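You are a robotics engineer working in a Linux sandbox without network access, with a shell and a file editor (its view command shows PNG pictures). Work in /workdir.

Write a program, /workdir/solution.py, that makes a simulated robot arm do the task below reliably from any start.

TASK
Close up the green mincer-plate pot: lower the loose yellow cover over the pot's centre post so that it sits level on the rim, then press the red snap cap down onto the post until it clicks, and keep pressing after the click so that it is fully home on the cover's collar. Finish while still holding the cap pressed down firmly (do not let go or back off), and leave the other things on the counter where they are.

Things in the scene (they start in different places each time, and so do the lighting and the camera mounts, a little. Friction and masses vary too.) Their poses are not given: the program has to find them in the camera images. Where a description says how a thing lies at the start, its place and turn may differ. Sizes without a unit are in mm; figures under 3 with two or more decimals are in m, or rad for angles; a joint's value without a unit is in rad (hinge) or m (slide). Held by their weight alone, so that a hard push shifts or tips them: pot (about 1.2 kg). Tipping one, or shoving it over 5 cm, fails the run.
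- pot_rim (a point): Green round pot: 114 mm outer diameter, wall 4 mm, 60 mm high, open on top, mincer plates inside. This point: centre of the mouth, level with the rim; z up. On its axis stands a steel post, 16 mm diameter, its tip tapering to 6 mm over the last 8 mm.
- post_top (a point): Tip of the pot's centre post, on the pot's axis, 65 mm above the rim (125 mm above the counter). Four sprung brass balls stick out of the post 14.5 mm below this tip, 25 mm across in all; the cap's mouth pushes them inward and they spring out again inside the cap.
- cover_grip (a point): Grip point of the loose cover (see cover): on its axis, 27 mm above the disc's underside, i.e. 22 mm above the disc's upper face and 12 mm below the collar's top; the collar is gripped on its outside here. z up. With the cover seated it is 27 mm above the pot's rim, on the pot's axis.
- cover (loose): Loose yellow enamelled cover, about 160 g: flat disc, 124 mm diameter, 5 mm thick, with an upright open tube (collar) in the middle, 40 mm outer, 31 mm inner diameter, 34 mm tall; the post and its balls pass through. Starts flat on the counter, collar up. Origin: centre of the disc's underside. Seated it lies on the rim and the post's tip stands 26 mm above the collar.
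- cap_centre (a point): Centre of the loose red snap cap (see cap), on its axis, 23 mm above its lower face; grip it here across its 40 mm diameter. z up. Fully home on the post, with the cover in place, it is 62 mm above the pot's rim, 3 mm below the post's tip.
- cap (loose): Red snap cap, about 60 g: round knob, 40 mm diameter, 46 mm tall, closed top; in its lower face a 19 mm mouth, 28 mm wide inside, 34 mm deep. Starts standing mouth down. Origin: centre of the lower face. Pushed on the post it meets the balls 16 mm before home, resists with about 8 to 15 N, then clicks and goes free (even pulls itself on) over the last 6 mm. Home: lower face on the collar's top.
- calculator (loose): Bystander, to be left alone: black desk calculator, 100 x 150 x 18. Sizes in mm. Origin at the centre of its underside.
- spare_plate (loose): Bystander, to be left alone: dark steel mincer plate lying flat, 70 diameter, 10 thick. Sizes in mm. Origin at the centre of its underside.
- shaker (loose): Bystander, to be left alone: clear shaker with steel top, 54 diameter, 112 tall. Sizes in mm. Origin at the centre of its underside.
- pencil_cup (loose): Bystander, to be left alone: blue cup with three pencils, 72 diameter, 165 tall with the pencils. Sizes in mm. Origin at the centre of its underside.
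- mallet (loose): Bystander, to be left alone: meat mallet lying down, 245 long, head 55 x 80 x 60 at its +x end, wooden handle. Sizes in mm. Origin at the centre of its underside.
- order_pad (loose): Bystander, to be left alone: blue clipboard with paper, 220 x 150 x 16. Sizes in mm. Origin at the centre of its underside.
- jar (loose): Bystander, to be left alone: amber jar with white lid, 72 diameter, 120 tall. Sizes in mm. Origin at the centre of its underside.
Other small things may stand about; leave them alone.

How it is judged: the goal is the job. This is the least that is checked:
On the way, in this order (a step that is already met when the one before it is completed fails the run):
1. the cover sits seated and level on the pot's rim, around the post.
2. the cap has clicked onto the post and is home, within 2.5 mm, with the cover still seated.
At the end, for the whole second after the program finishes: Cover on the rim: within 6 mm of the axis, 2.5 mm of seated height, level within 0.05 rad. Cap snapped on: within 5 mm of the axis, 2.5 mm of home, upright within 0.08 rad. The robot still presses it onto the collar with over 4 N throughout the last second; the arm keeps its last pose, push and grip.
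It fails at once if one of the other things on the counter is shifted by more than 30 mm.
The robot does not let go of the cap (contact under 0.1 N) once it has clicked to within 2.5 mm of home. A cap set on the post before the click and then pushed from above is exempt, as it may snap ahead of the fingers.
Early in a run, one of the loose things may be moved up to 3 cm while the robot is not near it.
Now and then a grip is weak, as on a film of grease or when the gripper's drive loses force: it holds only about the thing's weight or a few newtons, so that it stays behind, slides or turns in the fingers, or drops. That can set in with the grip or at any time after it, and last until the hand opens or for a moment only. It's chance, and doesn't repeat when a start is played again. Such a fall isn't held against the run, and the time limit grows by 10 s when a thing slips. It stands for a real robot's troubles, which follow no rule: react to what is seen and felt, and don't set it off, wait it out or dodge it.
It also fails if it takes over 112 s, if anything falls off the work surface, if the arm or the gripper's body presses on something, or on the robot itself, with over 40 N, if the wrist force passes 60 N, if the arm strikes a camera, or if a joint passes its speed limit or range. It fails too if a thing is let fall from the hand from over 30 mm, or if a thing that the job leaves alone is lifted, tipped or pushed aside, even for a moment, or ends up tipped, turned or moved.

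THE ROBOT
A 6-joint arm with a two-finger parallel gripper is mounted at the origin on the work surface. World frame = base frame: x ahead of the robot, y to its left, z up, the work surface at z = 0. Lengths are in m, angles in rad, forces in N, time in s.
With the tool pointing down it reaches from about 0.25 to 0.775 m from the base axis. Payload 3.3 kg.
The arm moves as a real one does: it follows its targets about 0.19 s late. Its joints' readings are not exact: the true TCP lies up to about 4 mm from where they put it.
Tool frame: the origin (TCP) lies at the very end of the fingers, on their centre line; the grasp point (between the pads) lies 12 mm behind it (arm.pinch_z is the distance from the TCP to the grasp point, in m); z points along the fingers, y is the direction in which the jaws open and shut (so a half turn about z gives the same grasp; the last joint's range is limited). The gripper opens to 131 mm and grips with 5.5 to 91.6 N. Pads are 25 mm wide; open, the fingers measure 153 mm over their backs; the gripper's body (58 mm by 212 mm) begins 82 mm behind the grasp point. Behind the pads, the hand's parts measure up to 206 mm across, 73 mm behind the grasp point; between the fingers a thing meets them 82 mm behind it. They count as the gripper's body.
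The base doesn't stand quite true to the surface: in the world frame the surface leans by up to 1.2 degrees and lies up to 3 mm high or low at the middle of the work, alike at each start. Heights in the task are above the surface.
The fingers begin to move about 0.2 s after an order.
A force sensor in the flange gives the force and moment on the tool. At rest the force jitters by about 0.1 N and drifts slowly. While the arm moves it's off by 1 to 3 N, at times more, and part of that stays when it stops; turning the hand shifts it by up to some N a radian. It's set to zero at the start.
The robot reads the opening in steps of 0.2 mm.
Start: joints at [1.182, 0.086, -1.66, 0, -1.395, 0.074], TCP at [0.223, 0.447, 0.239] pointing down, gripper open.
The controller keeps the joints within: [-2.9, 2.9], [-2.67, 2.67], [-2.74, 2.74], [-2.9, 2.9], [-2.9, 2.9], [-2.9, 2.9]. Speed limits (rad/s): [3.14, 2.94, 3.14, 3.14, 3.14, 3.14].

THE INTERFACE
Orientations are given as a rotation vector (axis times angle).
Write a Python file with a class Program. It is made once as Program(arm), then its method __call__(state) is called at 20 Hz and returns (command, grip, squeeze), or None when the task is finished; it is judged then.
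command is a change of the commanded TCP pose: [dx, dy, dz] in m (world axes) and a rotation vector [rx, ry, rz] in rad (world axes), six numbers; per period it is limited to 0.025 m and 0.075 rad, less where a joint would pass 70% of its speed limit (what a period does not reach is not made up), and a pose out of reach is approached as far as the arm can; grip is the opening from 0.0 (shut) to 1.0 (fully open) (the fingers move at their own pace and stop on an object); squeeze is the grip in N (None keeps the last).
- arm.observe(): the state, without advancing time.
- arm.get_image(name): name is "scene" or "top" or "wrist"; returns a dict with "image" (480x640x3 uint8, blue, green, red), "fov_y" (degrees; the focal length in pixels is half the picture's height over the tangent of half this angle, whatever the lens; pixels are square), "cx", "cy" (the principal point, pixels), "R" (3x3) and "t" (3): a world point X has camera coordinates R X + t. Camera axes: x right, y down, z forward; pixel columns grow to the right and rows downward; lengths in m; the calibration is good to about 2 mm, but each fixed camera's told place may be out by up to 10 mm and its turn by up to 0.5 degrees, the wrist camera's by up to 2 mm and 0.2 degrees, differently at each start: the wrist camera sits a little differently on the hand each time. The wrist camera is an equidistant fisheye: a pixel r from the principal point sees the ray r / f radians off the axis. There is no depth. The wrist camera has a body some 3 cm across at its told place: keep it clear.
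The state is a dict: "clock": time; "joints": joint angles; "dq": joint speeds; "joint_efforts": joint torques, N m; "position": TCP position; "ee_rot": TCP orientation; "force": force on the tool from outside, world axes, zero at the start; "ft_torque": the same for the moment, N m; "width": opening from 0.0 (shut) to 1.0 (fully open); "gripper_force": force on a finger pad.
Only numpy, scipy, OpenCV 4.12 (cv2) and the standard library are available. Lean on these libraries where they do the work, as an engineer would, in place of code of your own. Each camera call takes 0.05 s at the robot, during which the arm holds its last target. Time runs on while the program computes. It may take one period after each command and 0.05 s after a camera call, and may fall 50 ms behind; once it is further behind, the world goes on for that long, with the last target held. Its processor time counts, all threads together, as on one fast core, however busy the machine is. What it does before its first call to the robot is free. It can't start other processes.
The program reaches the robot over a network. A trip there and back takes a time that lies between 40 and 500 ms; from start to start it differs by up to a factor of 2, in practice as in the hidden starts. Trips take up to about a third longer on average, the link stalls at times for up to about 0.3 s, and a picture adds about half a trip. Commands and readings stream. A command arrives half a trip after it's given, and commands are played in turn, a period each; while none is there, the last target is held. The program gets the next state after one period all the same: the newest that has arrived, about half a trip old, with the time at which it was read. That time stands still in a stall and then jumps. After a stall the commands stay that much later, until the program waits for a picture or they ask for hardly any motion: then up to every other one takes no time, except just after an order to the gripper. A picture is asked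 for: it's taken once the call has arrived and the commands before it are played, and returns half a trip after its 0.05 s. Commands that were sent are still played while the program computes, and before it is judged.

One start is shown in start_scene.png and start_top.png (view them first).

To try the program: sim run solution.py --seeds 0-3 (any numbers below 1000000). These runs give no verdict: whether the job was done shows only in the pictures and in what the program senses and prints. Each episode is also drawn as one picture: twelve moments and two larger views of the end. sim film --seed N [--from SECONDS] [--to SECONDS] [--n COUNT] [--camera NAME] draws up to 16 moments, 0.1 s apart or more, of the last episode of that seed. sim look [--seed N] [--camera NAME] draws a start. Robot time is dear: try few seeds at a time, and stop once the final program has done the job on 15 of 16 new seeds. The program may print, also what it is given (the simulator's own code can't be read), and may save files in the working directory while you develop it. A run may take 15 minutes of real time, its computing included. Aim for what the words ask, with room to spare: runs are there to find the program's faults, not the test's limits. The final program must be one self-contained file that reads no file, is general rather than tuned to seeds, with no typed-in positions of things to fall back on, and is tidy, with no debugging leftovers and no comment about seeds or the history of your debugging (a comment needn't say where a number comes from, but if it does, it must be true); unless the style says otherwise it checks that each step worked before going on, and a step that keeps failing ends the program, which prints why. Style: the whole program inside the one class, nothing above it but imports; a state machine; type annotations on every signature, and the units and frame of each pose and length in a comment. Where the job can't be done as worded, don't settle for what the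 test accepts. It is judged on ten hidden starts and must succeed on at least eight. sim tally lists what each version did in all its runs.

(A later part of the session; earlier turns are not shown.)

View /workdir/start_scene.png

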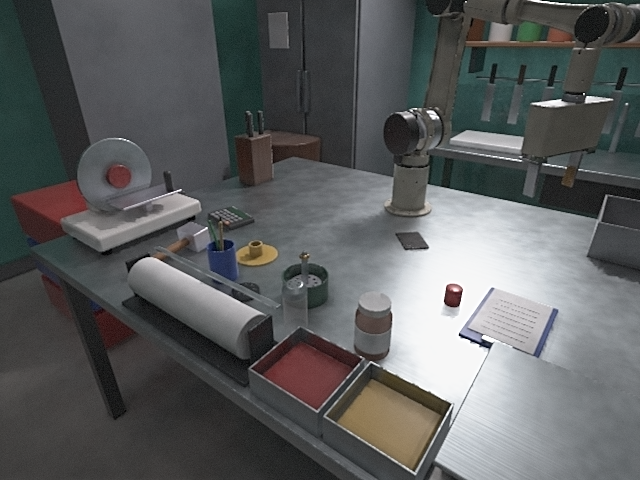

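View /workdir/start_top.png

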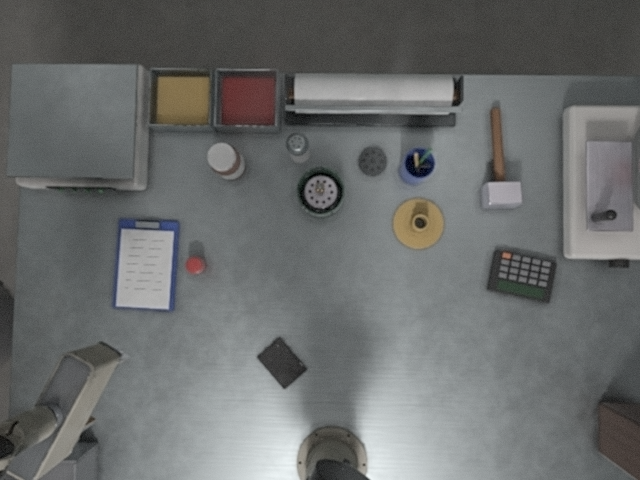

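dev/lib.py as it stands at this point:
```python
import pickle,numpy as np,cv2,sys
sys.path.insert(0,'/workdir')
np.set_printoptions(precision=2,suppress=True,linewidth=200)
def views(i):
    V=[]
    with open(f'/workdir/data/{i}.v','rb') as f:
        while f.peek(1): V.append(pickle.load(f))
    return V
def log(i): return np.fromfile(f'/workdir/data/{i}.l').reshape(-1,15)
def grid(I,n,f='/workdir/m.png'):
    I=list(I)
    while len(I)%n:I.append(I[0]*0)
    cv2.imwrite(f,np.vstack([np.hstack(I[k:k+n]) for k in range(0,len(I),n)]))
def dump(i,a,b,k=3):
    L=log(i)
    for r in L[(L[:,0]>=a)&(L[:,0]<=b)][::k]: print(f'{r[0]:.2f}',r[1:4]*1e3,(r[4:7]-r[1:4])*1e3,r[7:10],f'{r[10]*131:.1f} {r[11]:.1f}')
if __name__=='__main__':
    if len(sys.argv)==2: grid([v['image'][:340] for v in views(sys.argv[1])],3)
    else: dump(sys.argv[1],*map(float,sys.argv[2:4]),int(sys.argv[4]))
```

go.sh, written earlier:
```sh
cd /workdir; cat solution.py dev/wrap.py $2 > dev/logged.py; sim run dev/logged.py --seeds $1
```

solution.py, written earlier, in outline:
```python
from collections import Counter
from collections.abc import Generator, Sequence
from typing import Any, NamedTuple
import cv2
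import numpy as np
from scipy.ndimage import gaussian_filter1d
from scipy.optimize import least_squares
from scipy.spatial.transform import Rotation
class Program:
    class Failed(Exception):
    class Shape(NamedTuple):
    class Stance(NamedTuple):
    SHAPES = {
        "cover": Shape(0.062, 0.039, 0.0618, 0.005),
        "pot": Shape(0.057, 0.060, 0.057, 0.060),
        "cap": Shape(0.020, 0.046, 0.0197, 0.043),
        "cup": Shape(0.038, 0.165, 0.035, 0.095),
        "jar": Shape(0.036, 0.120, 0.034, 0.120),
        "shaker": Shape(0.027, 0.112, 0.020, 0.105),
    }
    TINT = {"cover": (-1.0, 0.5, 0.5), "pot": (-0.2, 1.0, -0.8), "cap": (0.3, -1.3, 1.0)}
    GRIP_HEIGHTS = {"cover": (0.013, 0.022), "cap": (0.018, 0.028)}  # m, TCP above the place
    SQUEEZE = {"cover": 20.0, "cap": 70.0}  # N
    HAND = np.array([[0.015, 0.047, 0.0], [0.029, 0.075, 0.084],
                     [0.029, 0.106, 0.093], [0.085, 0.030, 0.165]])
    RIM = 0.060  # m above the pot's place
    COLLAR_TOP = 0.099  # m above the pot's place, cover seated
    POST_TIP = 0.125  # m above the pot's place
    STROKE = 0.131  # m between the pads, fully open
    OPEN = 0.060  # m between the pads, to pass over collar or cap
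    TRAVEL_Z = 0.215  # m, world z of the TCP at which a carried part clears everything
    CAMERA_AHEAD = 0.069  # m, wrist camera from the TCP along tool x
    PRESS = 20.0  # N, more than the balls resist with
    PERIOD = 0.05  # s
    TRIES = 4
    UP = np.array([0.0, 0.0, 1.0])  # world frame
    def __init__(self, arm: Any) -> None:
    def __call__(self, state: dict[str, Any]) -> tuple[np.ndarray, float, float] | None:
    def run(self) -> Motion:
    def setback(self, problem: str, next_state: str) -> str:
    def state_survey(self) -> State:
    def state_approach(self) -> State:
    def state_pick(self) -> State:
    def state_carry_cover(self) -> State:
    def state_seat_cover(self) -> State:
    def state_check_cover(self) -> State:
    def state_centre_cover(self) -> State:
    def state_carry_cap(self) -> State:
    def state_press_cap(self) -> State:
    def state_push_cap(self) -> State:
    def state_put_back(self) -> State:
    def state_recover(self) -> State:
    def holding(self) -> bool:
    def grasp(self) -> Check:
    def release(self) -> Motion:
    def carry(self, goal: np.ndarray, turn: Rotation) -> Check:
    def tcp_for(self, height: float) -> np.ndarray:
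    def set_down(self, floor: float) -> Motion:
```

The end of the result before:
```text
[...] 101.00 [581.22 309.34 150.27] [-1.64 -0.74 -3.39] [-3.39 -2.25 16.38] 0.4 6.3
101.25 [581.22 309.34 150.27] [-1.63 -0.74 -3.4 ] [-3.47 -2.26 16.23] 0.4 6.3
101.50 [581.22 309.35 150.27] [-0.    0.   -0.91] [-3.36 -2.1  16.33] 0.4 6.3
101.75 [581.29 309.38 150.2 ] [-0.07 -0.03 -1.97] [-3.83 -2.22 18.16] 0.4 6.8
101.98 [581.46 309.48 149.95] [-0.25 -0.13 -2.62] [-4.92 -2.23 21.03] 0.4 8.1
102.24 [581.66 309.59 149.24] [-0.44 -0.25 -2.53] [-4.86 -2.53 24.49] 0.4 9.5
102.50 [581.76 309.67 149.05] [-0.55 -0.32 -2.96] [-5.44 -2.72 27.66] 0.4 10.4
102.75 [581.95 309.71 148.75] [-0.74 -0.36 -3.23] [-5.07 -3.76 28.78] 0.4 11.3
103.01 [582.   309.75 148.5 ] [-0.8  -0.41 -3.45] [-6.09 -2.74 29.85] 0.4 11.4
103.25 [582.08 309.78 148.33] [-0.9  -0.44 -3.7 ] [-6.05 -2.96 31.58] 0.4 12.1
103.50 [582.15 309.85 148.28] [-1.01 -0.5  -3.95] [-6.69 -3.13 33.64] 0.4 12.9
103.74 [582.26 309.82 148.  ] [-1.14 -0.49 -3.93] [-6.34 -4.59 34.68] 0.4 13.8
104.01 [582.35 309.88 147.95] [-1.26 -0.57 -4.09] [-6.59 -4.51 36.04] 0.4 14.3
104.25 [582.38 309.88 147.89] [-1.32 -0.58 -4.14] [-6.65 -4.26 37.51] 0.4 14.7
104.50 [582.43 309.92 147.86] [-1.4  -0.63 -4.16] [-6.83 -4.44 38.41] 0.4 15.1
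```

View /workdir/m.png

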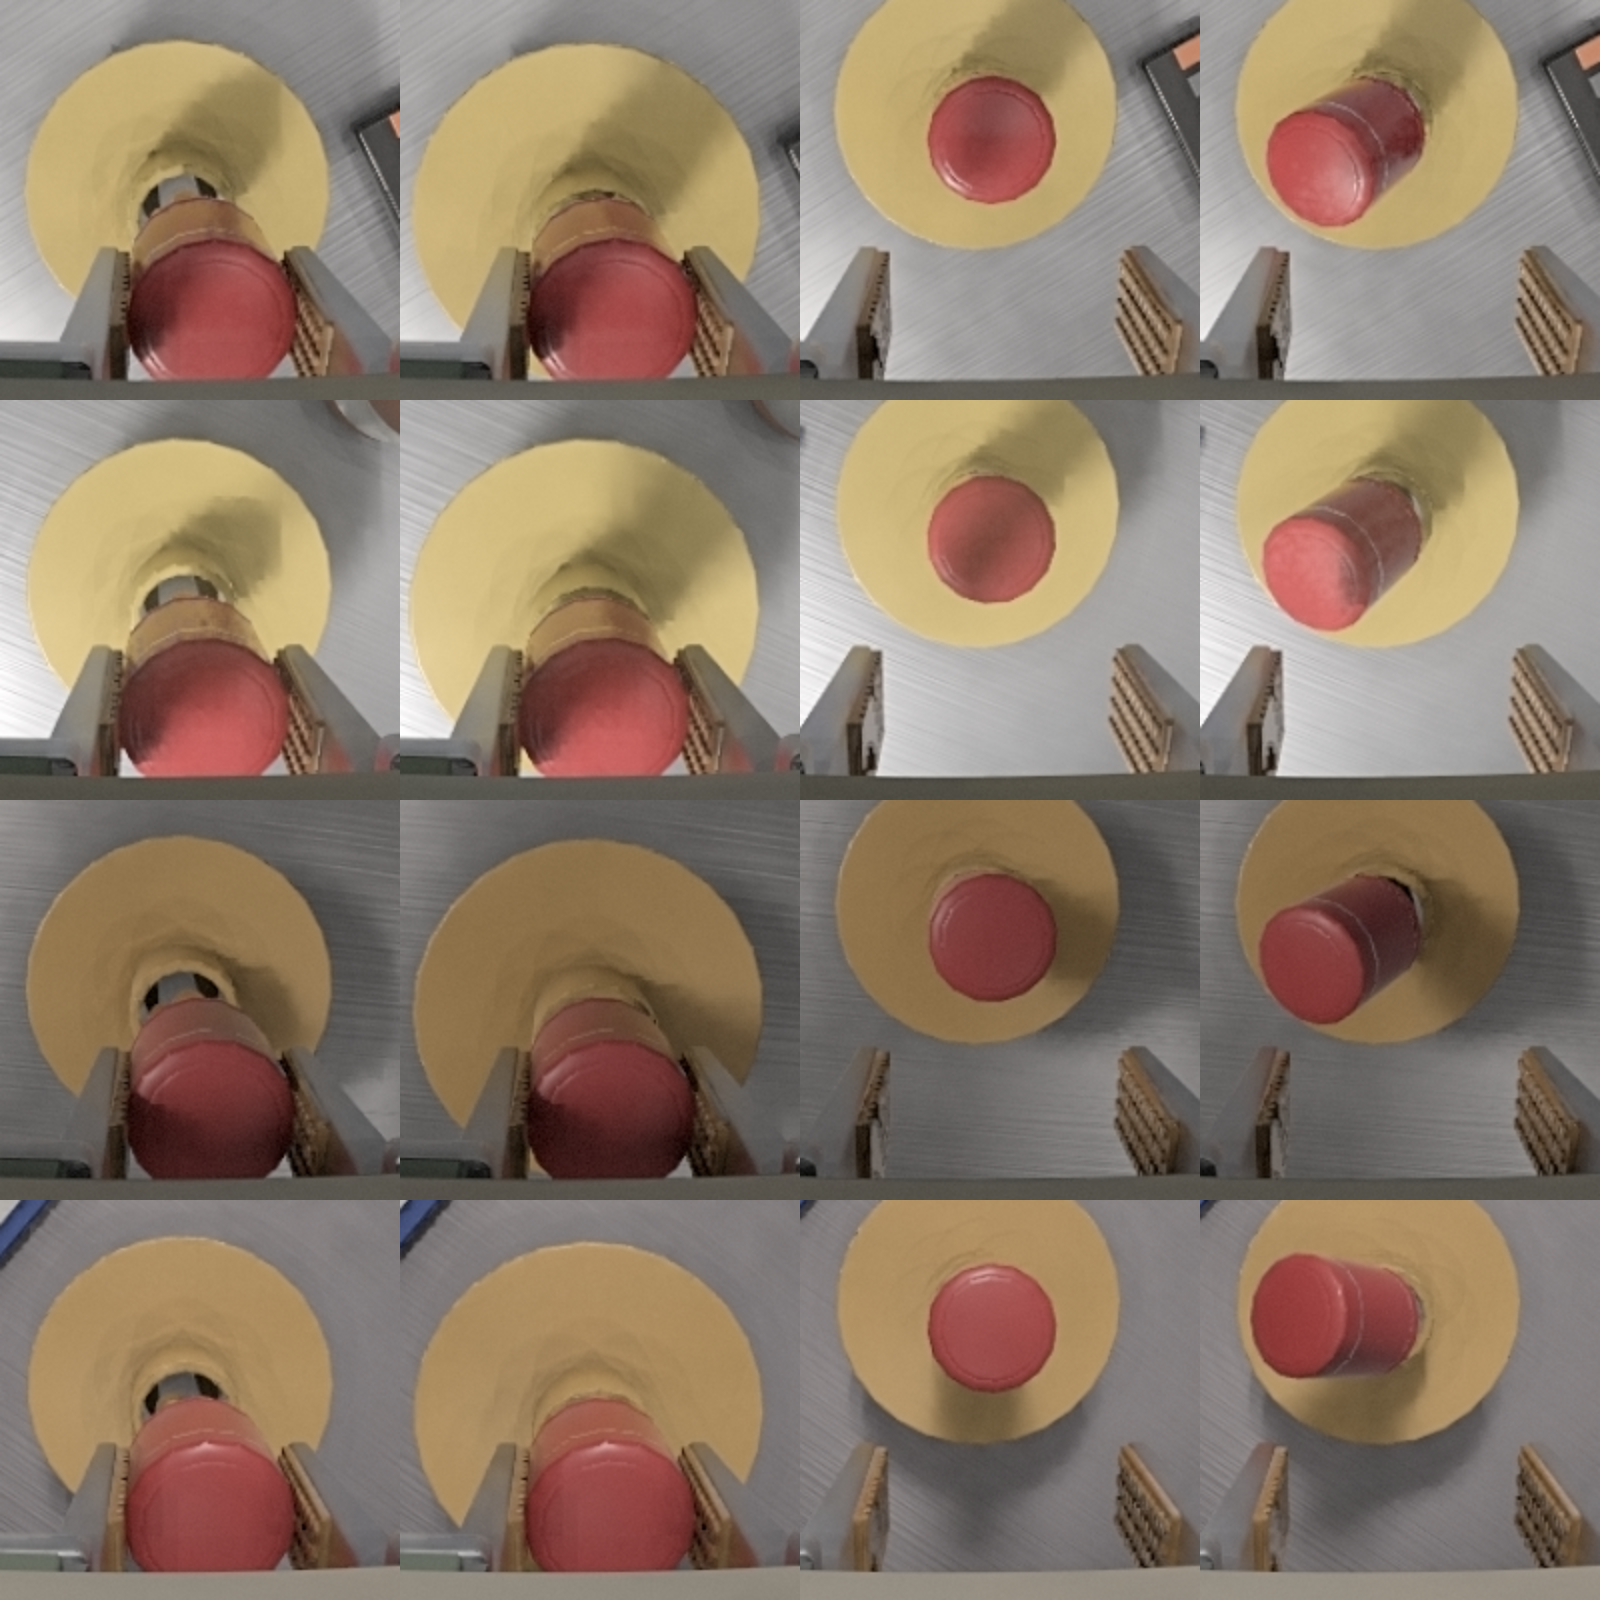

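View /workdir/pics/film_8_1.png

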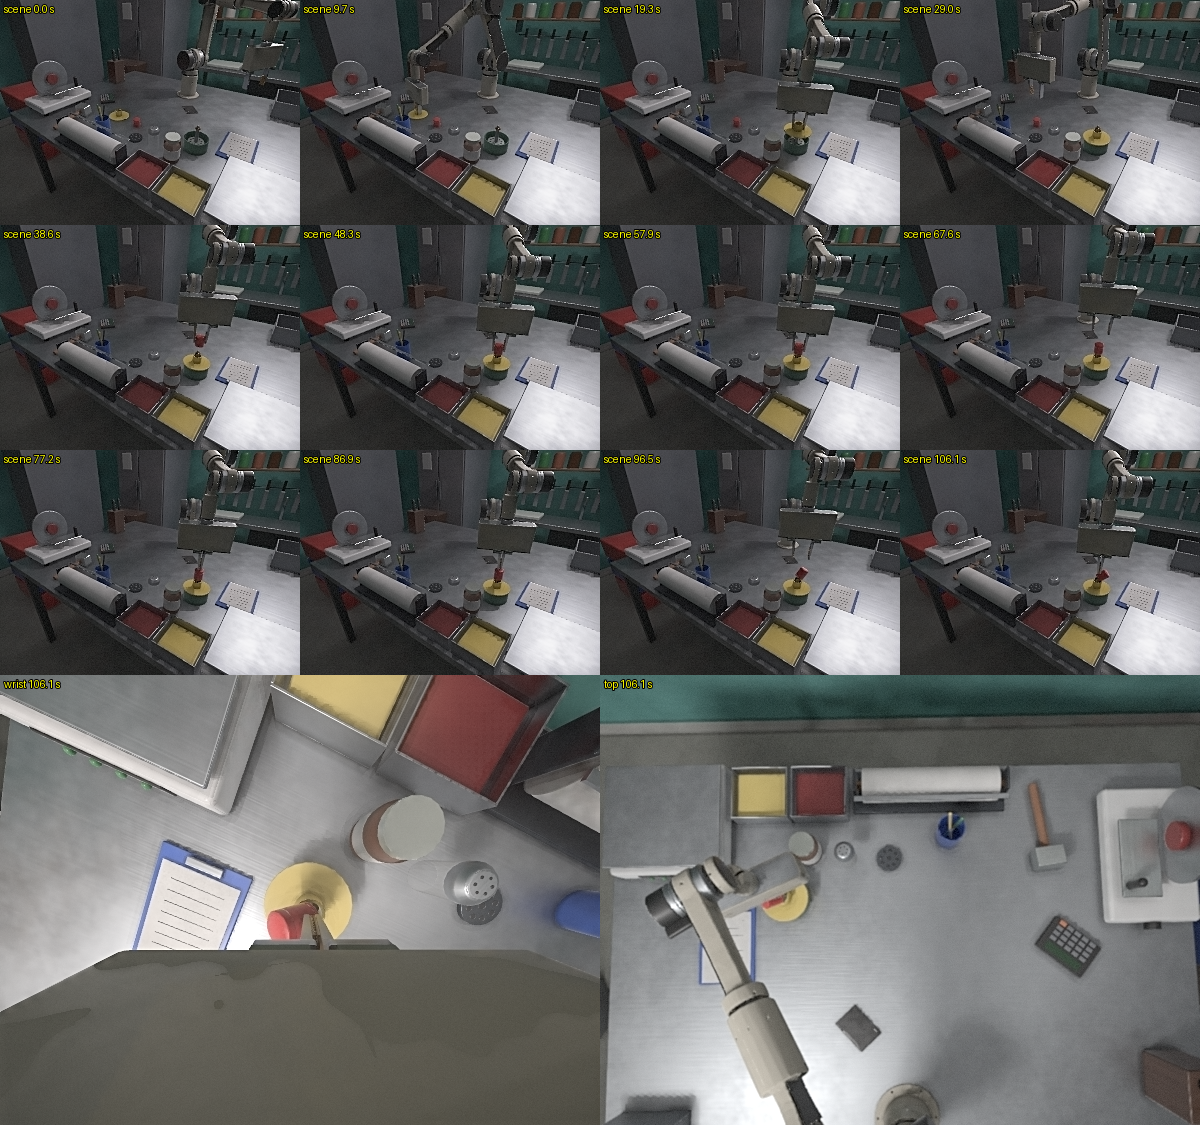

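```bash
cd /workdir; cat > dev/t3.py <<'E'
from lib import *
from solution import *
P=Program.__new__(Program)
for i in map(int,sys.argv[1:]):
    V=views(i);L=log(i);print(i)
    post=V[10]['places']['pot'];cov=V[10]['places']['cover']
    R=Rotation.from_rotvec(V[10]['reading']['ee_rot']);yaw=R.as_euler('xyz')[2];Z=Rotation.from_euler('z',-yaw)
    for k in (6,10,11,12):
        v=V[k];v['image']=v['image'].astype(np.float32);c=P.fit([v],'cover',cov);r=v['reading']
        print(k,'cover seen - stored',None if c is None else Z.apply(c-cov)*1e3,'tcp-post',Z.apply(r['position']-post)*1e3,'rot mrad',Z.apply((Rotation.from_rotvec(r['ee_rot'])*P.hand_turn(yaw).inv()).as_rotvec())*1e3)
    t0=V[10]['reading']['clock'];b=L[(L[:,0]>t0+2)&(L[:,0]<t0+3.3)].mean(0)
    S=L[(L[:,0]>t0+3.5)&(L[:,0]<t0+26)];F=Z.apply(S[:,7:10]-b[7:10]);M=Z.apply(S[:,12:15]-b[12:15])
    print('lever',np.linalg.lstsq(np.c_[F[80:,0],F[80:,2]],M[80:,1],rcond=None)[0]*1e3,np.linalg.lstsq(np.c_[F[80:,1],F[80:,2]],M[80:,0],rcond=None)[0]*1e3)
    for k in [*range(9,60,3),80,120,200,400]: print(f'{S[k,0]:.1f}',Z.apply(S[k,1:4]-post)*1e3,F[k],M[k])
E
python3 dev/t3.py 8557773556 8557954182 8557934038 8557937759
```

```text
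8557773556
6 cover seen - stored [-0. -0.  0.] tcp-post [-70.1    0.9  175.75] rot mrad [-0.24 -0.84  0.1 ]
10 cover seen - stored [-0.17  0.42  0.46] tcp-post [ -0.02   0.25 171.33] rot mrad [ 0.04 -0.71  0.  ]
11 cover seen - stored [0.05 0.32 0.55] tcp-post [ -0.23   2.06 131.45] rot mrad [ 0.01 -3.97 -0.08]
12 cover seen - stored [-0.32  0.3   0.2 ] tcp-post [-30.04   0.31 201.44] rot mrad [ 0.01 -0.77  0.08]
lever [-220.1     1.77] [197.87  -0.47]
45.4 [  0.12   1.81 136.85] [ 0.28 -0.4  -0.35] [-0.02 -0.02 -0.  ]
45.6 [  0.11   1.81 136.28] [ 0.26 -0.61 -0.13] [-0.01 -0.02 -0.01]
45.8 [  0.13   1.82 135.4 ] [-0.32  0.05  0.18] [0.01 0.01 0.01]
45.9 [  0.09   1.81 134.81] [0.2  0.19 0.4 ] [ 0.01 -0.   -0.  ]
46.0 [  0.12   1.92 134.48] [-0.56  0.15  1.26] [-0.02  0.1   0.  ]
46.2 [  0.26   1.93 133.98] [-1.07  0.28  5.48] [ 0.06  0.3  -0.01]
46.4 [  0.28   1.93 133.42] [-1.81  0.02  6.59] [0.05 0.45 0.01]
46.5 [  0.27   1.92 132.85] [-2.93  0.28  9.42] [0.09 0.64 0.  ]
46.6 [  0.38   1.93 132.62] [-3.51  0.41 13.63] [ 0.13  0.82 -0.01]
46.8 [  0.52   1.94 132.43] [-4.14  0.93 16.22] [0.2  0.99 0.02]
46.9 [  0.67   1.95 132.28] [-5.01  1.14 20.57] [0.22 1.25 0.01]
47.1 [  0.77   1.95 132.05] [-6.03  1.4  23.51] [0.27 1.41 0.02]
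47.2 [  0.87   1.96 131.95] [-6.71  1.6  25.33] [0.28 1.57 0.02]
47.4 [  0.95   1.96 131.82] [-7.46  1.52 28.66] [0.29 1.74 0.01]
47.5 [  1.     1.96 131.75] [-7.61  1.52 29.63] [0.31 1.78 0.01]
47.7 [  1.04   1.96 131.72] [-7.94  1.37 31.11] [0.31 1.83 0.02]
47.8 [  1.04   1.96 131.7 ] [-7.82  1.4  31.84] [0.31 1.86 0.  ]
49.0 [  1.03   1.96 131.6 ] [-7.15  1.68 35.94] [ 0.35  1.71 -0.  ]
51.0 [  0.78   2.01 131.23] [-5.24  0.05 36.9 ] [0.03 1.22 0.02]
55.0 [  0.34   2.01 131.27] [-5.31  1.4  34.3 ] [ 0.28  1.23 -0.03]
65.0 [ -0.22   2.05 131.46] [-1.8  -0.02 30.28] [-0.02  0.4  -0.  ]
8557954182
6 cover seen - stored [ 0.   -0.   -0.01] tcp-post [-69.49   0.57 175.14] rot mrad [-0.18 -0.85  0.34]
10 cover seen - stored [-0.19  0.42  0.46] tcp-post [  0.26   0.09 171.65] rot mrad [-0.15 -1.2  -0.  ]
11 cover seen - stored [0.33 0.38 0.56] tcp-post [ -0.41   0.43 130.89] rot mrad [ 0.19 -4.67  0.3 ]
12 cover seen - stored [-0.05  0.17  0.16] tcp-post [-29.8    0.07 201.37] rot mrad [-0.21 -0.71  0.29]
lever [-227.81   -1.29] [283.79  -0.14]
42.5 [  0.3    0.1  137.37] [ 0.1   0.37 -0.59] [ 0.  0. -0.]
42.7 [  0.3    0.1  136.62] [-0.23  0.33 -0.58] [-0.    0.    0.01]
42.8 [  0.3    0.1  135.83] [-0.87 -0.22 -0.94] [ 0.01  0.   -0.01]
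43.0 [  0.26   0.09 135.08] [-1.15 -0.06 -0.68] [ 0.04  0.07 -0.  ]
43.1 [  0.23   0.09 134.41] [-1.52  0.43  0.1 ] [0.04 0.12 0.  ]
43.3 [  0.33   0.11 133.99] [-1.99  0.94  3.18] [0.09 0.32 0.01]
43.4 [  0.44   0.14 133.69] [-2.44  0.86  6.43] [0.2  0.53 0.01]
43.6 [  0.43   0.14 133.1 ] [-2.86  0.88  7.03] [0.21 0.69 0.02]
43.7 [  0.34   0.11 132.58] [-3.24  0.2   8.42] [0.15 0.83 0.01]
43.9 [  0.38   0.11 132.31] [-4.02  0.02 11.54] [ 0.13  1.03 -0.  ]
44.0 [  0.45   0.12 132.09] [-4.99  0.21 14.74] [ 0.18  1.22 -0.  ]
44.2 [  0.54   0.13 131.91] [-5.85  0.38 17.29] [ 0.19  1.38 -0.  ]
44.3 [  0.61   0.14 131.77] [-6.47  0.43 19.84] [ 0.2   1.58 -0.02]
44.5 [  0.69   0.16 131.67] [-7.17  0.5  22.15] [ 0.24  1.68 -0.  ]
44.6 [  0.75   0.15 131.59] [-7.4   0.34 23.77] [ 0.27  1.8  -0.02]
44.8 [  0.79   0.17 131.48] [-7.73  0.62 24.66] [0.28 1.84 0.  ]
44.9 [  0.82   0.17 131.43] [-7.93  0.45 26.39] [ 0.3   1.92 -0.  ]
46.1 [  0.97   0.19 131.05] [-8.47  1.2  32.3 ] [0.39 1.89 0.03]
48.1 [  0.78   0.25 130.64] [-7.22  1.81 37.76] [ 0.58  1.62 -0.01]
52.1 [ -0.14   0.42 130.8 ] [-4.7   0.28 33.64] [ 0.13  1.02 -0.03]
62.1 [ -0.41   0.44 130.9 ] [-2.19  0.19 29.33] [ 0.01  0.42 -0.02]
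8557934038
6 cover seen - stored [-0.01  0.01  0.01] tcp-post [-68.46   0.71 174.91] rot mrad [-0.24 -0.82  0.11]
10 cover seen - stored [-0.21  0.7   0.55] tcp-post [  0.16   0.18 171.4 ] rot mrad [-0.06 -0.84 -0.  ]
11 cover seen - stored [-0.03  0.75  0.86] tcp-post [  0.26   2.32 131.56] rot mrad [-1.54 -4.3   0.94]
12 cover seen - stored [-0.3   0.34  0.27] tcp-post [-30.4    0.07 201.33] rot mrad [-0.37  1.04  0.01]
lever [-222.32    1.41] [248.72  -0.66]
40.2 [  0.28   1.63 136.08] [-0.22 -0.9  -0.24] [ 0.01  0.   -0.01]
40.4 [  0.27   1.61 135.28] [ 0.16 -0.24 -0.35] [ 0.01  0.01 -0.  ]
40.5 [  0.33   1.63 134.66] [-0.58 -0.13  1.78] [ 0.08  0.1  -0.  ]
40.6 [  0.44   1.65 134.41] [-1.39  0.66  5.1 ] [0.17 0.27 0.01]
40.8 [  0.67   1.69 133.84] [-1.44  2.07  6.48] [0.41 0.35 0.01]
41.0 [  0.55   1.68 133.14] [-2.06  2.29  9.24] [0.5  0.55 0.  ]
41.1 [  0.59   1.78 132.85] [-3.46  1.07 12.48] [0.31 0.77 0.01]
41.3 [  0.73   1.87 132.62] [-4.09  1.32 16.44] [0.38 1.03 0.01]
41.4 [  0.81   1.88 132.49] [-5.08  1.4  19.5 ] [0.37 1.24 0.01]
41.6 [  0.9    1.94 132.27] [-5.7   1.87 21.4 ] [0.61 1.41 0.01]
41.7 [  0.94   2.01 132.14] [-6.47  2.41 24.19] [0.59 1.57 0.02]
41.9 [  0.98   2.02 132.09] [-7.32  2.26 26.45] [ 0.58  1.69 -0.  ]
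42.0 [  1.03   2.02 132.04] [-7.72  2.4  27.91] [0.59 1.76 0.01]
42.1 [  1.02   2.03 131.94] [-8.05  2.11 29.02] [0.61 1.77 0.01]
42.3 [  1.03   2.03 131.89] [-8.01  2.18 30.5 ] [0.61 1.83 0.02]
42.5 [  1.03   2.04 131.87] [-8.01  2.33 31.86] [0.64 1.85 0.02]
42.6 [  1.04   2.03 131.85] [-8.02  2.03 32.83] [0.64 1.87 0.03]
43.8 [  0.87   2.16 131.46] [-6.11  2.52 33.06] [0.62 1.44 0.  ]
45.8 [  0.71   2.2  131.36] [-7.36  2.68 37.92] [ 0.78  1.67 -0.03]
49.7 [  0.37   2.24 131.5 ] [-1.4   2.01 30.26] [0.47 0.37 0.  ]
59.7 [  0.26   2.32 131.52] [-1.31  1.33 30.87] [ 0.26  0.26 -0.01]
8557937759
6 cover seen - stored [ 0.02 -0.01 -0.01] tcp-post [-68.62   0.29 175.98] rot mrad [-0.14 -0.83 -0.02]
10 cover seen - stored [-0.06  0.51  0.55] tcp-post [  0.23   0.03 171.45] rot mrad [-0.2  -0.89 -0.  ]
11 cover seen - stored [0.19 0.48 0.59] tcp-post [  1.19   1.58 131.42] rot mrad [-0.06 -4.29  0.08]
12 cover seen - stored [-0.25  0.31  0.47] tcp-post [-30.41   0.08 201.4 ] rot mrad [-0.08  1.11 -0.08]
lever [-239.62    1.79] [215.43   1.74]
46.4 [  0.34   1.14 137.03] [ 0.2  -0.36  0.08] [-0.01 -0.   -0.01]
46.5 [  0.34   1.15 136.29] [ 0.07 -0.69 -0.13] [-0. -0. -0.]
46.7 [  0.34   1.14 135.54] [ 0.02 -0.78  0.78] [-0.01  0.   -0.01]
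46.8 [  0.34   1.13 134.82] [ 0.17 -0.87  0.15] [-0.01  0.   -0.01]
47.0 [  0.37   1.15 134.07] [ 0.02 -0.16  1.89] [ 0.06  0.06 -0.01]
47.1 [  0.5    1.16 133.72] [-0.28 -0.23  4.88] [0.18 0.22 0.01]
47.3 [  0.7    1.18 133.21] [-1.61  0.53  7.26] [0.29 0.33 0.  ]
47.4 [  0.74   1.19 132.69] [-1.59  0.98  9.54] [0.36 0.42 0.  ]
47.6 [  0.88   1.2  132.42] [-2.86  1.1  12.97] [0.4  0.65 0.  ]
47.7 [  0.99   1.19 132.22] [-3.83  1.01 17.14] [ 0.39  0.9  -0.  ]
47.9 [  1.17   1.29 132.03] [-4.33  0.34 21.11] [ 0.24  1.11 -0.01]
48.0 [  1.24   1.33 131.88] [-4.89  1.   21.96] [ 0.43  1.17 -0.01]
48.1 [  1.33   1.43 131.72] [-5.68  1.46 24.39] [ 0.43  1.33 -0.02]
48.4 [  1.48   1.48 131.62] [-5.8   1.55 27.08] [0.44 1.47 0.02]
48.5 [  1.5    1.47 131.58] [-6.32  1.41 28.71] [0.42 1.56 0.01]
48.6 [  1.53   1.48 131.57] [-6.51  1.38 29.69] [0.42 1.61 0.02]
48.8 [  1.54   1.48 131.55] [-6.5   1.33 30.44] [0.39 1.65 0.03]
50.0 [  1.52   1.52 131.49] [-5.86  0.39 33.07] [0.18 1.55 0.01]
52.0 [  1.35   1.53 131.35] [-5.07  1.56 33.24] [0.41 1.29 0.01]
55.9 [  1.33   1.59 131.32] [-4.58 -0.29 34.75] [-0.02  1.13  0.  ]
66.0 [  1.18   1.58 131.41] [-2.3  -0.68 29.92] [-0.05  0.61 -0.01]
```

```bash
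cd /workdir; cat > dev/exp1.py <<'E'
    def state_press_cap(self):
        yield from self.move(self.tcp_for(self.POST_TIP - 0.004), speed=0.04)
        yield from self.settle()
        rest = self.reading["force"]; home = self.tcp_for(self.COLLAR_TOP)[2]
        for mode, T in (("plain", 4), ("twist", 4), ("orbit", 4), ("rock", 4)):
            for k in range(T * 20):
                f = self.reading["force"] - rest; short = self.reading["position"][2] - home
                c = np.zeros(6); c[2] = -np.clip(0.0002 * (17 - f[2]), -0.001, 0.004); w = np.pi; t = (k + .5) * .05
                if mode == "twist": c[5] = 0.2 * w * np.cos(w * t)
                if mode == "orbit": c[0 if t < 2 else 1] = 0.0012 * w * np.cos(w * t)
                if mode == "rock":
                    c[3 if t < 2 else 4] = 0.05 * w * np.cos(w * t); c[:3] += np.cross(c[3:], [0, 0, .018])
                if k % 5 == 0: print(mode, f"{short*1e3:.2f}", f.round(1), self.reading["ft_torque"].round(2))
                yield c * .05
            if short < 2 and f[2] > 12: break
        for k in range(4):
            yield from self.wait(.5); print(self.reading["force"] - rest, self.reading["position"][2] - home)
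        self.track_held(self.picture("wrist"))
        return "done"
E
bash dev/go.sh 2 dev/exp1.py | tail -n +19
```

```text
      28.0 fit cap 2 [ 569.3 -244.8   -2.2]
      32.0 held [-0.1  1.5 19.7] slide 1.2 gf 70.0 short -83.8 [-2.5 -1.1 -1.5]
      36.3 held [-0.1  1.5 20.4] slide 0.7 gf 70.0 short 52.0 [-1.5 -1.1 -0.6]
    plain 22.69 [0. 0. 0.] [ 0.01 -0.   -0.01]
    plain 22.52 [-0.1  0.1 -0.7] [ 0.01 -0.01 -0.  ]
    plain 21.88 [-0.4  0.2 -0.2] [ 0.02 -0.01 -0.02]
    plain 21.00 [-0.5  0.1 -0.4] [ 0.01  0.01 -0.01]
    plain 20.14 [-0.7  0.6 -0.2] [ 0.01  0.01 -0.03]
    plain 19.26 [-0.4  0.5 -0.8] [ 0.01  0.   -0.01]
    plain 18.42 [-0.7 -0.1 -0.6] [ 0.03 -0.   -0.02]
    plain 17.53 [-0.8 -0.4 -0.9] [ 0.01 -0.01 -0.01]
    plain 16.64 [-1.   0.3 -1.4] [ 0.02 -0.02 -0.03]
    plain 15.73 [-1.2  0.1 -0.9] [ 0.01 -0.01 -0.02]
    plain 15.10 [-1.4  0.1  2.1] [ 0.06  0.13 -0.02]
    plain 14.65 [-2.2  1.3  5.5] [ 0.33  0.31 -0.02]
    plain 13.87 [-3.1  1.8  6.4] [ 0.39  0.49 -0.02]
    plain 13.57 [-4.1  1.8  8.9] [ 0.4   0.66 -0.01]
    plain 13.38 [-4.5  2.  11.2] [ 0.45  0.84 -0.02]
    plain 13.25 [-4.8  1.2 13.4] [ 0.23  0.94 -0.03]
    [-5.7624  1.3164 16.0591] 0.013100198325815549
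    [-5.6     1.2198 16.0138] 0.013100870896406214
    [-5.7889  1.0035 15.9887] 0.013098925252034072
    [-5.8423  1.3316 15.8048] 0.013098421198074112
      44.2 held [-0.1  1.5 20.4] slide 0.0 gf 70.0 short 13.1 [-6.5 -0.6 15.9]
    Done: the cover is seated and the cap is held pressed home.
seed 2 drawn, picture: /workdir/pics/film_9_2.png
1 run
```

```bash
cd /workdir; sed -i 's/if short < 2 and/if short < 0.002 and/' dev/exp1.py; bash dev/go.sh 2 dev/exp1.py | tail -n +33
```

```text
    plain 14.76 [-2.2  1.2  5.8] [ 0.34  0.33 -0.02]
    plain 14.03 [-3.   2.   6.3] [ 0.44  0.47 -0.02]
    plain 13.68 [-3.8  1.   9. ] [ 0.24  0.61 -0.01]
    plain 13.47 [-4.2  1.4 11.5] [ 0.32  0.8  -0.01]
    plain 13.38 [-4.5  1.5 13.2] [ 0.35  0.92 -0.01]
    twist 13.28 [-5.2  1.4 14.8] [ 0.36  1.02 -0.01]
    twist 13.25 [-5.9  1.9 15.6] [ 0.34  1.03 -0.05]
    twist 13.15 [-4.4  0.6 15.5] [ 0.33  1.06 -0.03]
    twist 13.12 [-4.5  0.6 16.4] [ 0.14  1.04 -0.05]
    twist 13.13 [-5.   1.3 16.3] [0.33 1.08 0.01]
    twist 13.03 [-6.   1.5 18.1] [0.43 1.18 0.02]
    twist 13.03 [-6.   2.9 17.5] [0.49 1.24 0.03]
    twist 13.03 [-5.9  3.2 17.8] [0.68 1.2  0.01]
    twist 13.03 [-5.4  2.6 18.1] [ 0.49  1.22 -0.04]
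    twist 13.04 [-4.4  1.1 16.9] [ 0.35  1.07 -0.05]
    twist 13.02 [-5.2  1.9 17. ] [ 0.31  1.08 -0.06]
    twist 13.02 [-5.   2.3 16.6] [ 0.26  0.92 -0.06]
    twist 13.04 [-3.7 -0.2 16.8] [-0.18  0.69 -0.03]
    twist 13.02 [-4.5  1.5 16.6] [0.31 0.98 0.02]
    twist 13.03 [-6.1  2.  16.2] [0.27 1.12 0.01]
    twist 13.02 [-6.   2.  16.8] [0.61 1.2  0.02]
    orbit 13.03 [-6.   3.5 17.4] [0.75 1.24 0.01]
    orbit 13.03 [-5.7  2.9 17.8] [ 0.57  1.16 -0.05]
    orbit 13.02 [-5.9  1.9 17.2] [ 0.41  1.24 -0.03]
    orbit 12.64 [-5.6  1.4 25.4] [ 0.27  1.17 -0.02]
    orbit 12.54 [-5.9  1.6 25.9] [ 0.25  1.21 -0.02]
    orbit 12.53 [-6.1  1.6 25.7] [ 0.26  1.23 -0.03]
    orbit 12.53 [-6.   1.5 25.8] [ 0.26  1.23 -0.04]
    orbit 12.54 [-6.1  1.3 25.8] [ 0.26  1.22 -0.03]
    orbit 12.54 [-5.9  1.5 26. ] [ 0.27  1.2  -0.02]
    orbit 12.53 [-5.9  1.5 25.9] [ 0.26  1.22 -0.03]
    orbit 12.54 [-5.3 -1.3 25.5] [-0.39  1.13 -0.04]
    orbit 12.54 [-3.8 -1.5 24.8] [-0.33  0.79 -0.01]
    orbit 12.54 [-3.8 -1.4 24.6] [-0.34  0.78 -0.02]
    orbit 12.55 [-4.  -1.5 24.7] [-0.34  0.79 -0.04]
    orbit 12.54 [-4.  -1.3 24.5] [-0.35  0.78 -0.04]
    orbit 12.54 [-3.8 -1.7 24.4] [-0.35  0.77 -0.05]
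    rock 12.53 [-3.9 -1.5 24.3] [-0.34  0.78 -0.05]
    rock 12.54 [-3.8 -1.5 24.5] [-0.34  0.77 -0.05]
    rock 12.59 [-2.1 -2.9 22.4] [-0.7   0.3  -0.03]
    rock 12.75 [ 0.6 -1.7 18.2] [-0.36 -0.21 -0.03]
    rock 12.79 [-0.5  0.3 16.9] [ 0.11  0.06 -0.02]
    rock 13.71 [-3.1  0.   3.9] [-0.09  0.62 -0.01]
    rock 13.95 [-0.4  2.   4.7] [ 0.3  -0.1  -0.02]
    rock 14.06 [-0.6  1.8  4.6] [ 0.39  0.17 -0.01]
    rock 14.02 [-0.7  1.7  4.6] [ 0.26  0.1  -0.04]
    rock 13.10 [ 0.6  2.1 20.1] [ 0.29 -0.04  0.  ]
    rock 13.75 [-2.8  0.5  6.9] [ 0.13  0.38 -0.03]
    rock 13.58 [-3.7  0.3 11.5] [ 0.09  0.73 -0.02]
    rock 13.39 [-4.4  0.2 16.1] [ 0.06  0.87 -0.02]
    rock 13.11 [-4.5  3.  17.3] [ 0.72  1.05 -0.02]
    rock 13.01 [-5.6  3.3 16.9] [ 0.72  0.95 -0.01]
    rock 12.96 [-4.9  3.3 14.6] [0.65 0.92 0.01]
    [-5.7137 -0.4587 14.6939] 0.013118173595874
    [-4.8016 -0.3409 13.6828] 0.013157622194662572
    [-5.1302 -0.3894 13.8279] 0.013145447889743728
    [-4.8582 -0.3333 13.8101] 0.013157693040123736
      56.2 held [-0.1  1.5 20.3] slide 0.0 gf 70.0 short 13.2 [-5.8 -2.2 13.6]
    Done: the cover is seated and the cap is held pressed home.
seed 2 drawn, picture: /workdir/pics/film_10_2.png
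1 run
```

```bash
cd /workdir; cat > dev/exp2.py <<'E'
    def state_press_cap(self):
        home = self.tcp_for(self.COLLAR_TOP)[2]
        for off in ((1, 0), (0, -1), (0, 1.5), (-3, .5), (-2, .5), (-1, .5), (-1.5, 1), (-.5, .5)):
            yield from self.move(self.tcp_for(self.POST_TIP - 0.002) + np.r_[off, 0] * 1e-3, speed=0.04)
            yield from self.move(self.target - 0.006 * self.UP, speed=0.04)
            yield from self.settle()
            rest = self.reading["force"]; m0 = self.reading["ft_torque"]; print("OFF", off)
            for k in range(160):
                f = self.reading["force"] - rest
                if k % 3 == 0 and (f[2] > 1.5 or k > 40): print(((self.reading["position"] - self.tcp_for(.099)) * 1e3).round(2), f.round(1), (self.reading["ft_torque"] - m0).round(2))
                if f[2] > 20: break
                yield np.r_[0, 0, -0.00015, 0, 0, 0]
            if self.reading["position"][2] - home < .004: break
        for k in range(6):
            yield from self.wait(.5); print(self.reading["force"] - rest, self.reading["position"][2] - home)
        self.track_held(self.picture("wrist"))
        return "done"
E
bash dev/go.sh 2 dev/exp2.py | sed '4,19d'
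```

```text
seed 2: ran (79.86 s, 0.37 s of it while the program computed)
  peaks (forces smoothed over 0.04 s; joint_speed as a share of its limit): {'wrist_N': 27.28, 'joint_speed': 0.22}
  printed:
      32.0 held [-0.1  1.5 19.9] slide 1.4 gf 70.0 short -84.3 [-2.5 -0.6 -0.9]
      36.3 held [-0.1  1.5 20.4] slide 0.5 gf 70.0 short 52.0 [-1.6 -1.1 -0.7]
    OFF (1, 0)
    [ 0.81  0.2  15.34] [-2.7  1.1  1.5] [0.28 0.61 0.  ]
    [ 0.91  0.28 15.12] [-3.9  1.4  4. ] [0.36 0.88 0.02]
    [ 1.17  0.34 14.9 ] [-4.4  1.1  6.5] [0.26 0.96 0.02]
    [ 1.34  0.37 14.71] [-4.8  1.7  8. ] [0.38 1.02 0.02]
    [ 1.47  0.41 14.51] [-5.3  1.9  8.7] [ 0.5   1.03 -0.  ]
    [ 1.47  0.42 14.08] [-4.9  1.4  8.9] [0.47 1.1  0.02]
    [ 1.4   0.4  13.68] [-5.1  2.  10.5] [0.47 1.19 0.01]
    [ 1.4   0.4  13.46] [-5.9  1.9 12.5] [0.5  1.39 0.01]
    [ 1.55  0.41 13.21] [-5.8  1.6 13.5] [0.28 1.28 0.01]
    [ 1.6   0.42 13.07] [-6.7  1.8 16.2] [ 0.3   1.52 -0.01]
    [ 1.78  0.45 12.91] [-6.3  1.5 18.2] [0.23 1.54 0.02]
    [ 1.91  0.48 12.82] [-7.5  1.1 20.6] [0.19 1.69 0.03]
    OFF (0, -1)
    [ 0.29 -0.78 15.13] [0.  2.4 2.7] [0.39 0.05 0.03]
    [ 0.4  -0.77 14.9 ] [-0.3  2.5  5.4] [0.45 0.14 0.03]
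    [ 0.5  -0.75 14.57] [-0.8  2.4  7.1] [0.52 0.18 0.01]
    [ 0.6  -0.71 14.26] [-0.7  3.2  7.6] [0.64 0.21 0.02]
    [ 0.68 -0.68 13.99] [-1.1  3.7  8.5] [0.78 0.22 0.01]
    [ 0.82 -0.64 13.65] [-0.9  4.7  9.1] [0.94 0.22 0.04]
    [ 0.91 -0.61 13.5 ] [-1.3  4.9 10.6] [1.07 0.33 0.03]
    [ 1.08 -0.57 13.24] [-1.6  5.1 13.2] [1.2  0.47 0.04]
    [ 1.16 -0.55 13.13] [-2.5  5.1 15.8] [1.2  0.63 0.04]
    [ 1.26 -0.52 12.95] [-3.   5.9 18.1] [1.41 0.77 0.06]
    [ 1.32 -0.51 12.85] [-3.8  5.8 20.8] [1.4  0.98 0.06]
    OFF (0, 1.5)
    [ 0.21  1.69 15.11] [-0.2  0.1  1.7] [-0.09  0.01 -0.02]
    [ 0.34  1.7  14.82] [-0.5 -0.3  4. ] [-0.23  0.04 -0.01]
    [ 0.49  1.72 14.5 ] [-0.2 -1.5  6.2] [-0.35 -0.01 -0.  ]
    [ 0.55  1.71 14.17] [-0.4 -1.8  7.7] [-0.45  0.04 -0.01]
    [ 0.56  1.71 13.83] [-0.6 -2.2  8.2] [-0.62  0.02 -0.01]
    [ 0.57  1.69 13.51] [-0.6 -3.  10.4] [-0.89  0.11 -0.02]
    [ 0.64  1.7  13.35] [-1.2 -3.9 12.2] [-1.01  0.23 -0.02]
    [ 0.72  1.71 13.2 ] [-1.7 -3.9 14.4] [-1.08  0.37 -0.03]
    [ 0.82  1.67 13.08] [-2.2 -3.6 16.9] [-1.04  0.49 -0.03]
    [ 0.93  1.61 12.94] [-3.  -3.6 19.7] [-1.07  0.64 -0.02]
    OFF (-3, 0.5)
    [-2.54  1.17 17.02] [2.2 0.  2.4] [-0.19 -0.44  0.  ]
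    [-2.41  0.99 16.62] [2.9 0.5 3. ] [-0.11 -0.63 -0.01]
    [-2.3   0.86 16.22] [3.7 0.2 3.8] [-0.16 -0.87 -0.01]
    [-2.93  0.71 15.27] [3.1 0.4 3.2] [-0.06 -0.79 -0.01]
    [-2.84  0.73 15.15] [ 2.1 -0.1  3.9] [-0.18 -0.54 -0.  ]
    [-2.78  0.73 14.87] [ 2.1 -0.1  6.6] [-0.19 -0.51 -0.01]
    [-2.66  0.75 14.58] [1.9 0.4 7.7] [-0.18 -0.46 -0.02]
    [-2.55  0.77 14.23] [ 1.5 -0.1  8.6] [-0.2 -0.5  0. ]
    [-2.37  0.79 13.85] [ 2.1 -0.4  8.3] [-0.24 -0.63 -0.02]
    [-2.23  0.83 13.55] [ 1.9 -0.6  9.8] [-0.26 -0.61 -0.03]
    [-2.12  0.86 13.35] [ 1.9 -0.8 11.5] [-0.29 -0.57 -0.02]
    [-2.    0.88 13.15] [ 1.2 -0.  14.1] [-0.21 -0.42 -0.02]
    [-1.89  0.9  13.02] [ 0.8 -0.7 16. ] [-0.29 -0.3  -0.01]
    [-1.75  0.92 12.88] [ 0.1 -0.3 18.6] [-0.29 -0.15 -0.01]
    OFF (-2, 0.5)
    [-1.78  0.69 14.42] [-0.4 -0.8  4.4] [-0.04  0.25 -0.02]
    [-1.67  0.71 14.1 ] [-0.5 -0.4  6.1] [-0.03  0.29  0.01]
    [-1.57  0.74 13.77] [-0.6 -0.1  7.1] [-0.04  0.31  0.01]
    [-1.5   0.76 13.48] [-1.6 -0.4  8.8] [-0.05  0.38 -0.01]
    [-1.43  0.76 13.33] [-2.2 -0.6 10.7] [-0.09  0.5  -0.01]
    [-1.34  0.78 13.2 ] [-2.9 -1.  13. ] [-0.13  0.62  0.  ]
    [-1.23  0.74 13.07] [-3.7 -0.7 15.7] [-0.03  0.8  -0.  ]
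    [-1.16  0.76 12.93] [-4.3 -0.4 17.9] [-0.03  0.96  0.01]
    [-1.07  0.77 12.8 ] [-4.9 -0.7 20.6] [-0.1   1.14 -0.01]
    OFF (-1, 0.5)
    [-0.77  0.53 15.12] [-0.2  0.   2.5] [-0.02  0.09  0.  ]
    [-0.7   0.55 14.89] [-0.7 -0.1  4.9] [-0.06  0.24 -0.  ]
    [-0.64  0.56 14.61] [-1.   0.1  6.8] [ 0.02  0.36 -0.  ]
    [-0.67  0.56 14.29] [-1.5  0.6  8.2] [0.03 0.44 0.01]
    [-0.83  0.53 13.8 ] [-2.3  0.8  8.5] [ 0.11  0.65 -0.01]
    [-0.92  0.51 13.46] [-2.8  0.6 10.3] [0.13 0.79 0.01]
    [-0.87  0.53 13.31] [-3.5  0.7 13.3] [0.13 0.98 0.01]
    [-0.85  0.53 13.16] [-4.3  1.2 14.3] [0.17 1.1  0.  ]
    [-0.78  0.54 13.  ] [-5.2  0.5 17.4] [ 0.05  1.31 -0.01]
    [-0.73  0.54 12.89] [-6.1  0.6 20. ] [0.06 1.47 0.02]
    OFF (-1.5, 1)
    [-1.34  1.14 15.06] [ 0.7 -0.5  1.9] [-0.03  0.06  0.01]
    [-1.28  1.15 14.8 ] [ 0.3 -0.6  4.1] [-0.09  0.19  0.  ]
    [-1.23  1.16 14.56] [-0.2 -0.8  6.5] [-0.17  0.33 -0.01]
    [-1.28  1.15 14.02] [-1.2 -1.   7. ] [-0.2   0.36  0.  ]
    [-1.26  1.15 13.7 ] [-1.8 -0.7  8.1] [-0.17  0.43 -0.01]
    [-1.22  1.15 13.49] [-2.3 -1.  10.2] [-0.18  0.55 -0.01]
    [-1.15  1.17 13.32] [-2.6 -1.2 11.9] [-0.22  0.65 -0.01]
    [-1.06  1.18 13.17] [-3.6 -1.6 14.8] [-0.29  0.83 -0.01]
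    [-0.98  1.2  13.07] [-4.6 -1.6 17.8] [-0.34  1.    0.  ]
    [-0.92  1.21 12.94] [-4.7 -1.  20.1] [-0.26  1.15  0.  ]
    OFF (-0.5, 0.5)
    [-0.48  0.72 15.1 ] [-2.4  0.   2.2] [ 0.09  0.46 -0.02]
    [-0.39  0.71 14.87] [-3.2  0.2  5.6] [ 0.13  0.73 -0.03]
    [-0.37  0.64 14.66] [-3.7  0.2  7.6] [ 0.03  0.88 -0.02]
    [-0.39  0.6  14.37] [-4.1  0.2  8.3] [ 0.02  0.95 -0.03]
    [-0.42  0.59 13.98] [-4.6  0.9  9.3] [ 0.11  1.06 -0.02]
    [-0.44  0.59 13.71] [-4.9  0.5 11.1] [ 0.17  1.18 -0.01]
    [-0.47  0.6  13.38] [-5.7  1.2 12.3] [ 0.26  1.36 -0.02]
    [-0.43  0.59 13.25] [-6.4  1.1 14.7] [ 0.25  1.54 -0.01]
    [-0.23  0.63 13.01] [-6.7  0.3 16.4] [ 0.08  1.5  -0.02]
    [-0.11  0.64 12.92] [-7.1  0.4 18.8] [ 0.1   1.62 -0.02]
    [-8.7361  0.0645 24.808 ] 0.012672122558764182
    [-8.8539  0.0888 25.0561] 0.012667615027803558
    [-8.7102  0.1974 24.9827] 0.012671221627753443
    [-8.6313  0.0829 25.0837] 0.012672362901617468
    [-8.518  -0.0139 24.9597] 0.01266992814457707
    [-8.6554  0.0637 25.2175] 0.012663667339765011
      78.5 held [-0.1  1.5 20.4] slide 0.0 gf 70.0 short 12.7 [-10.3  -1.1  25.9]
    Done: the cover is seated and the cap is held pressed home.
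seed 2 drawn, picture: /workdir/pics/film_11_2.png
1 run
```

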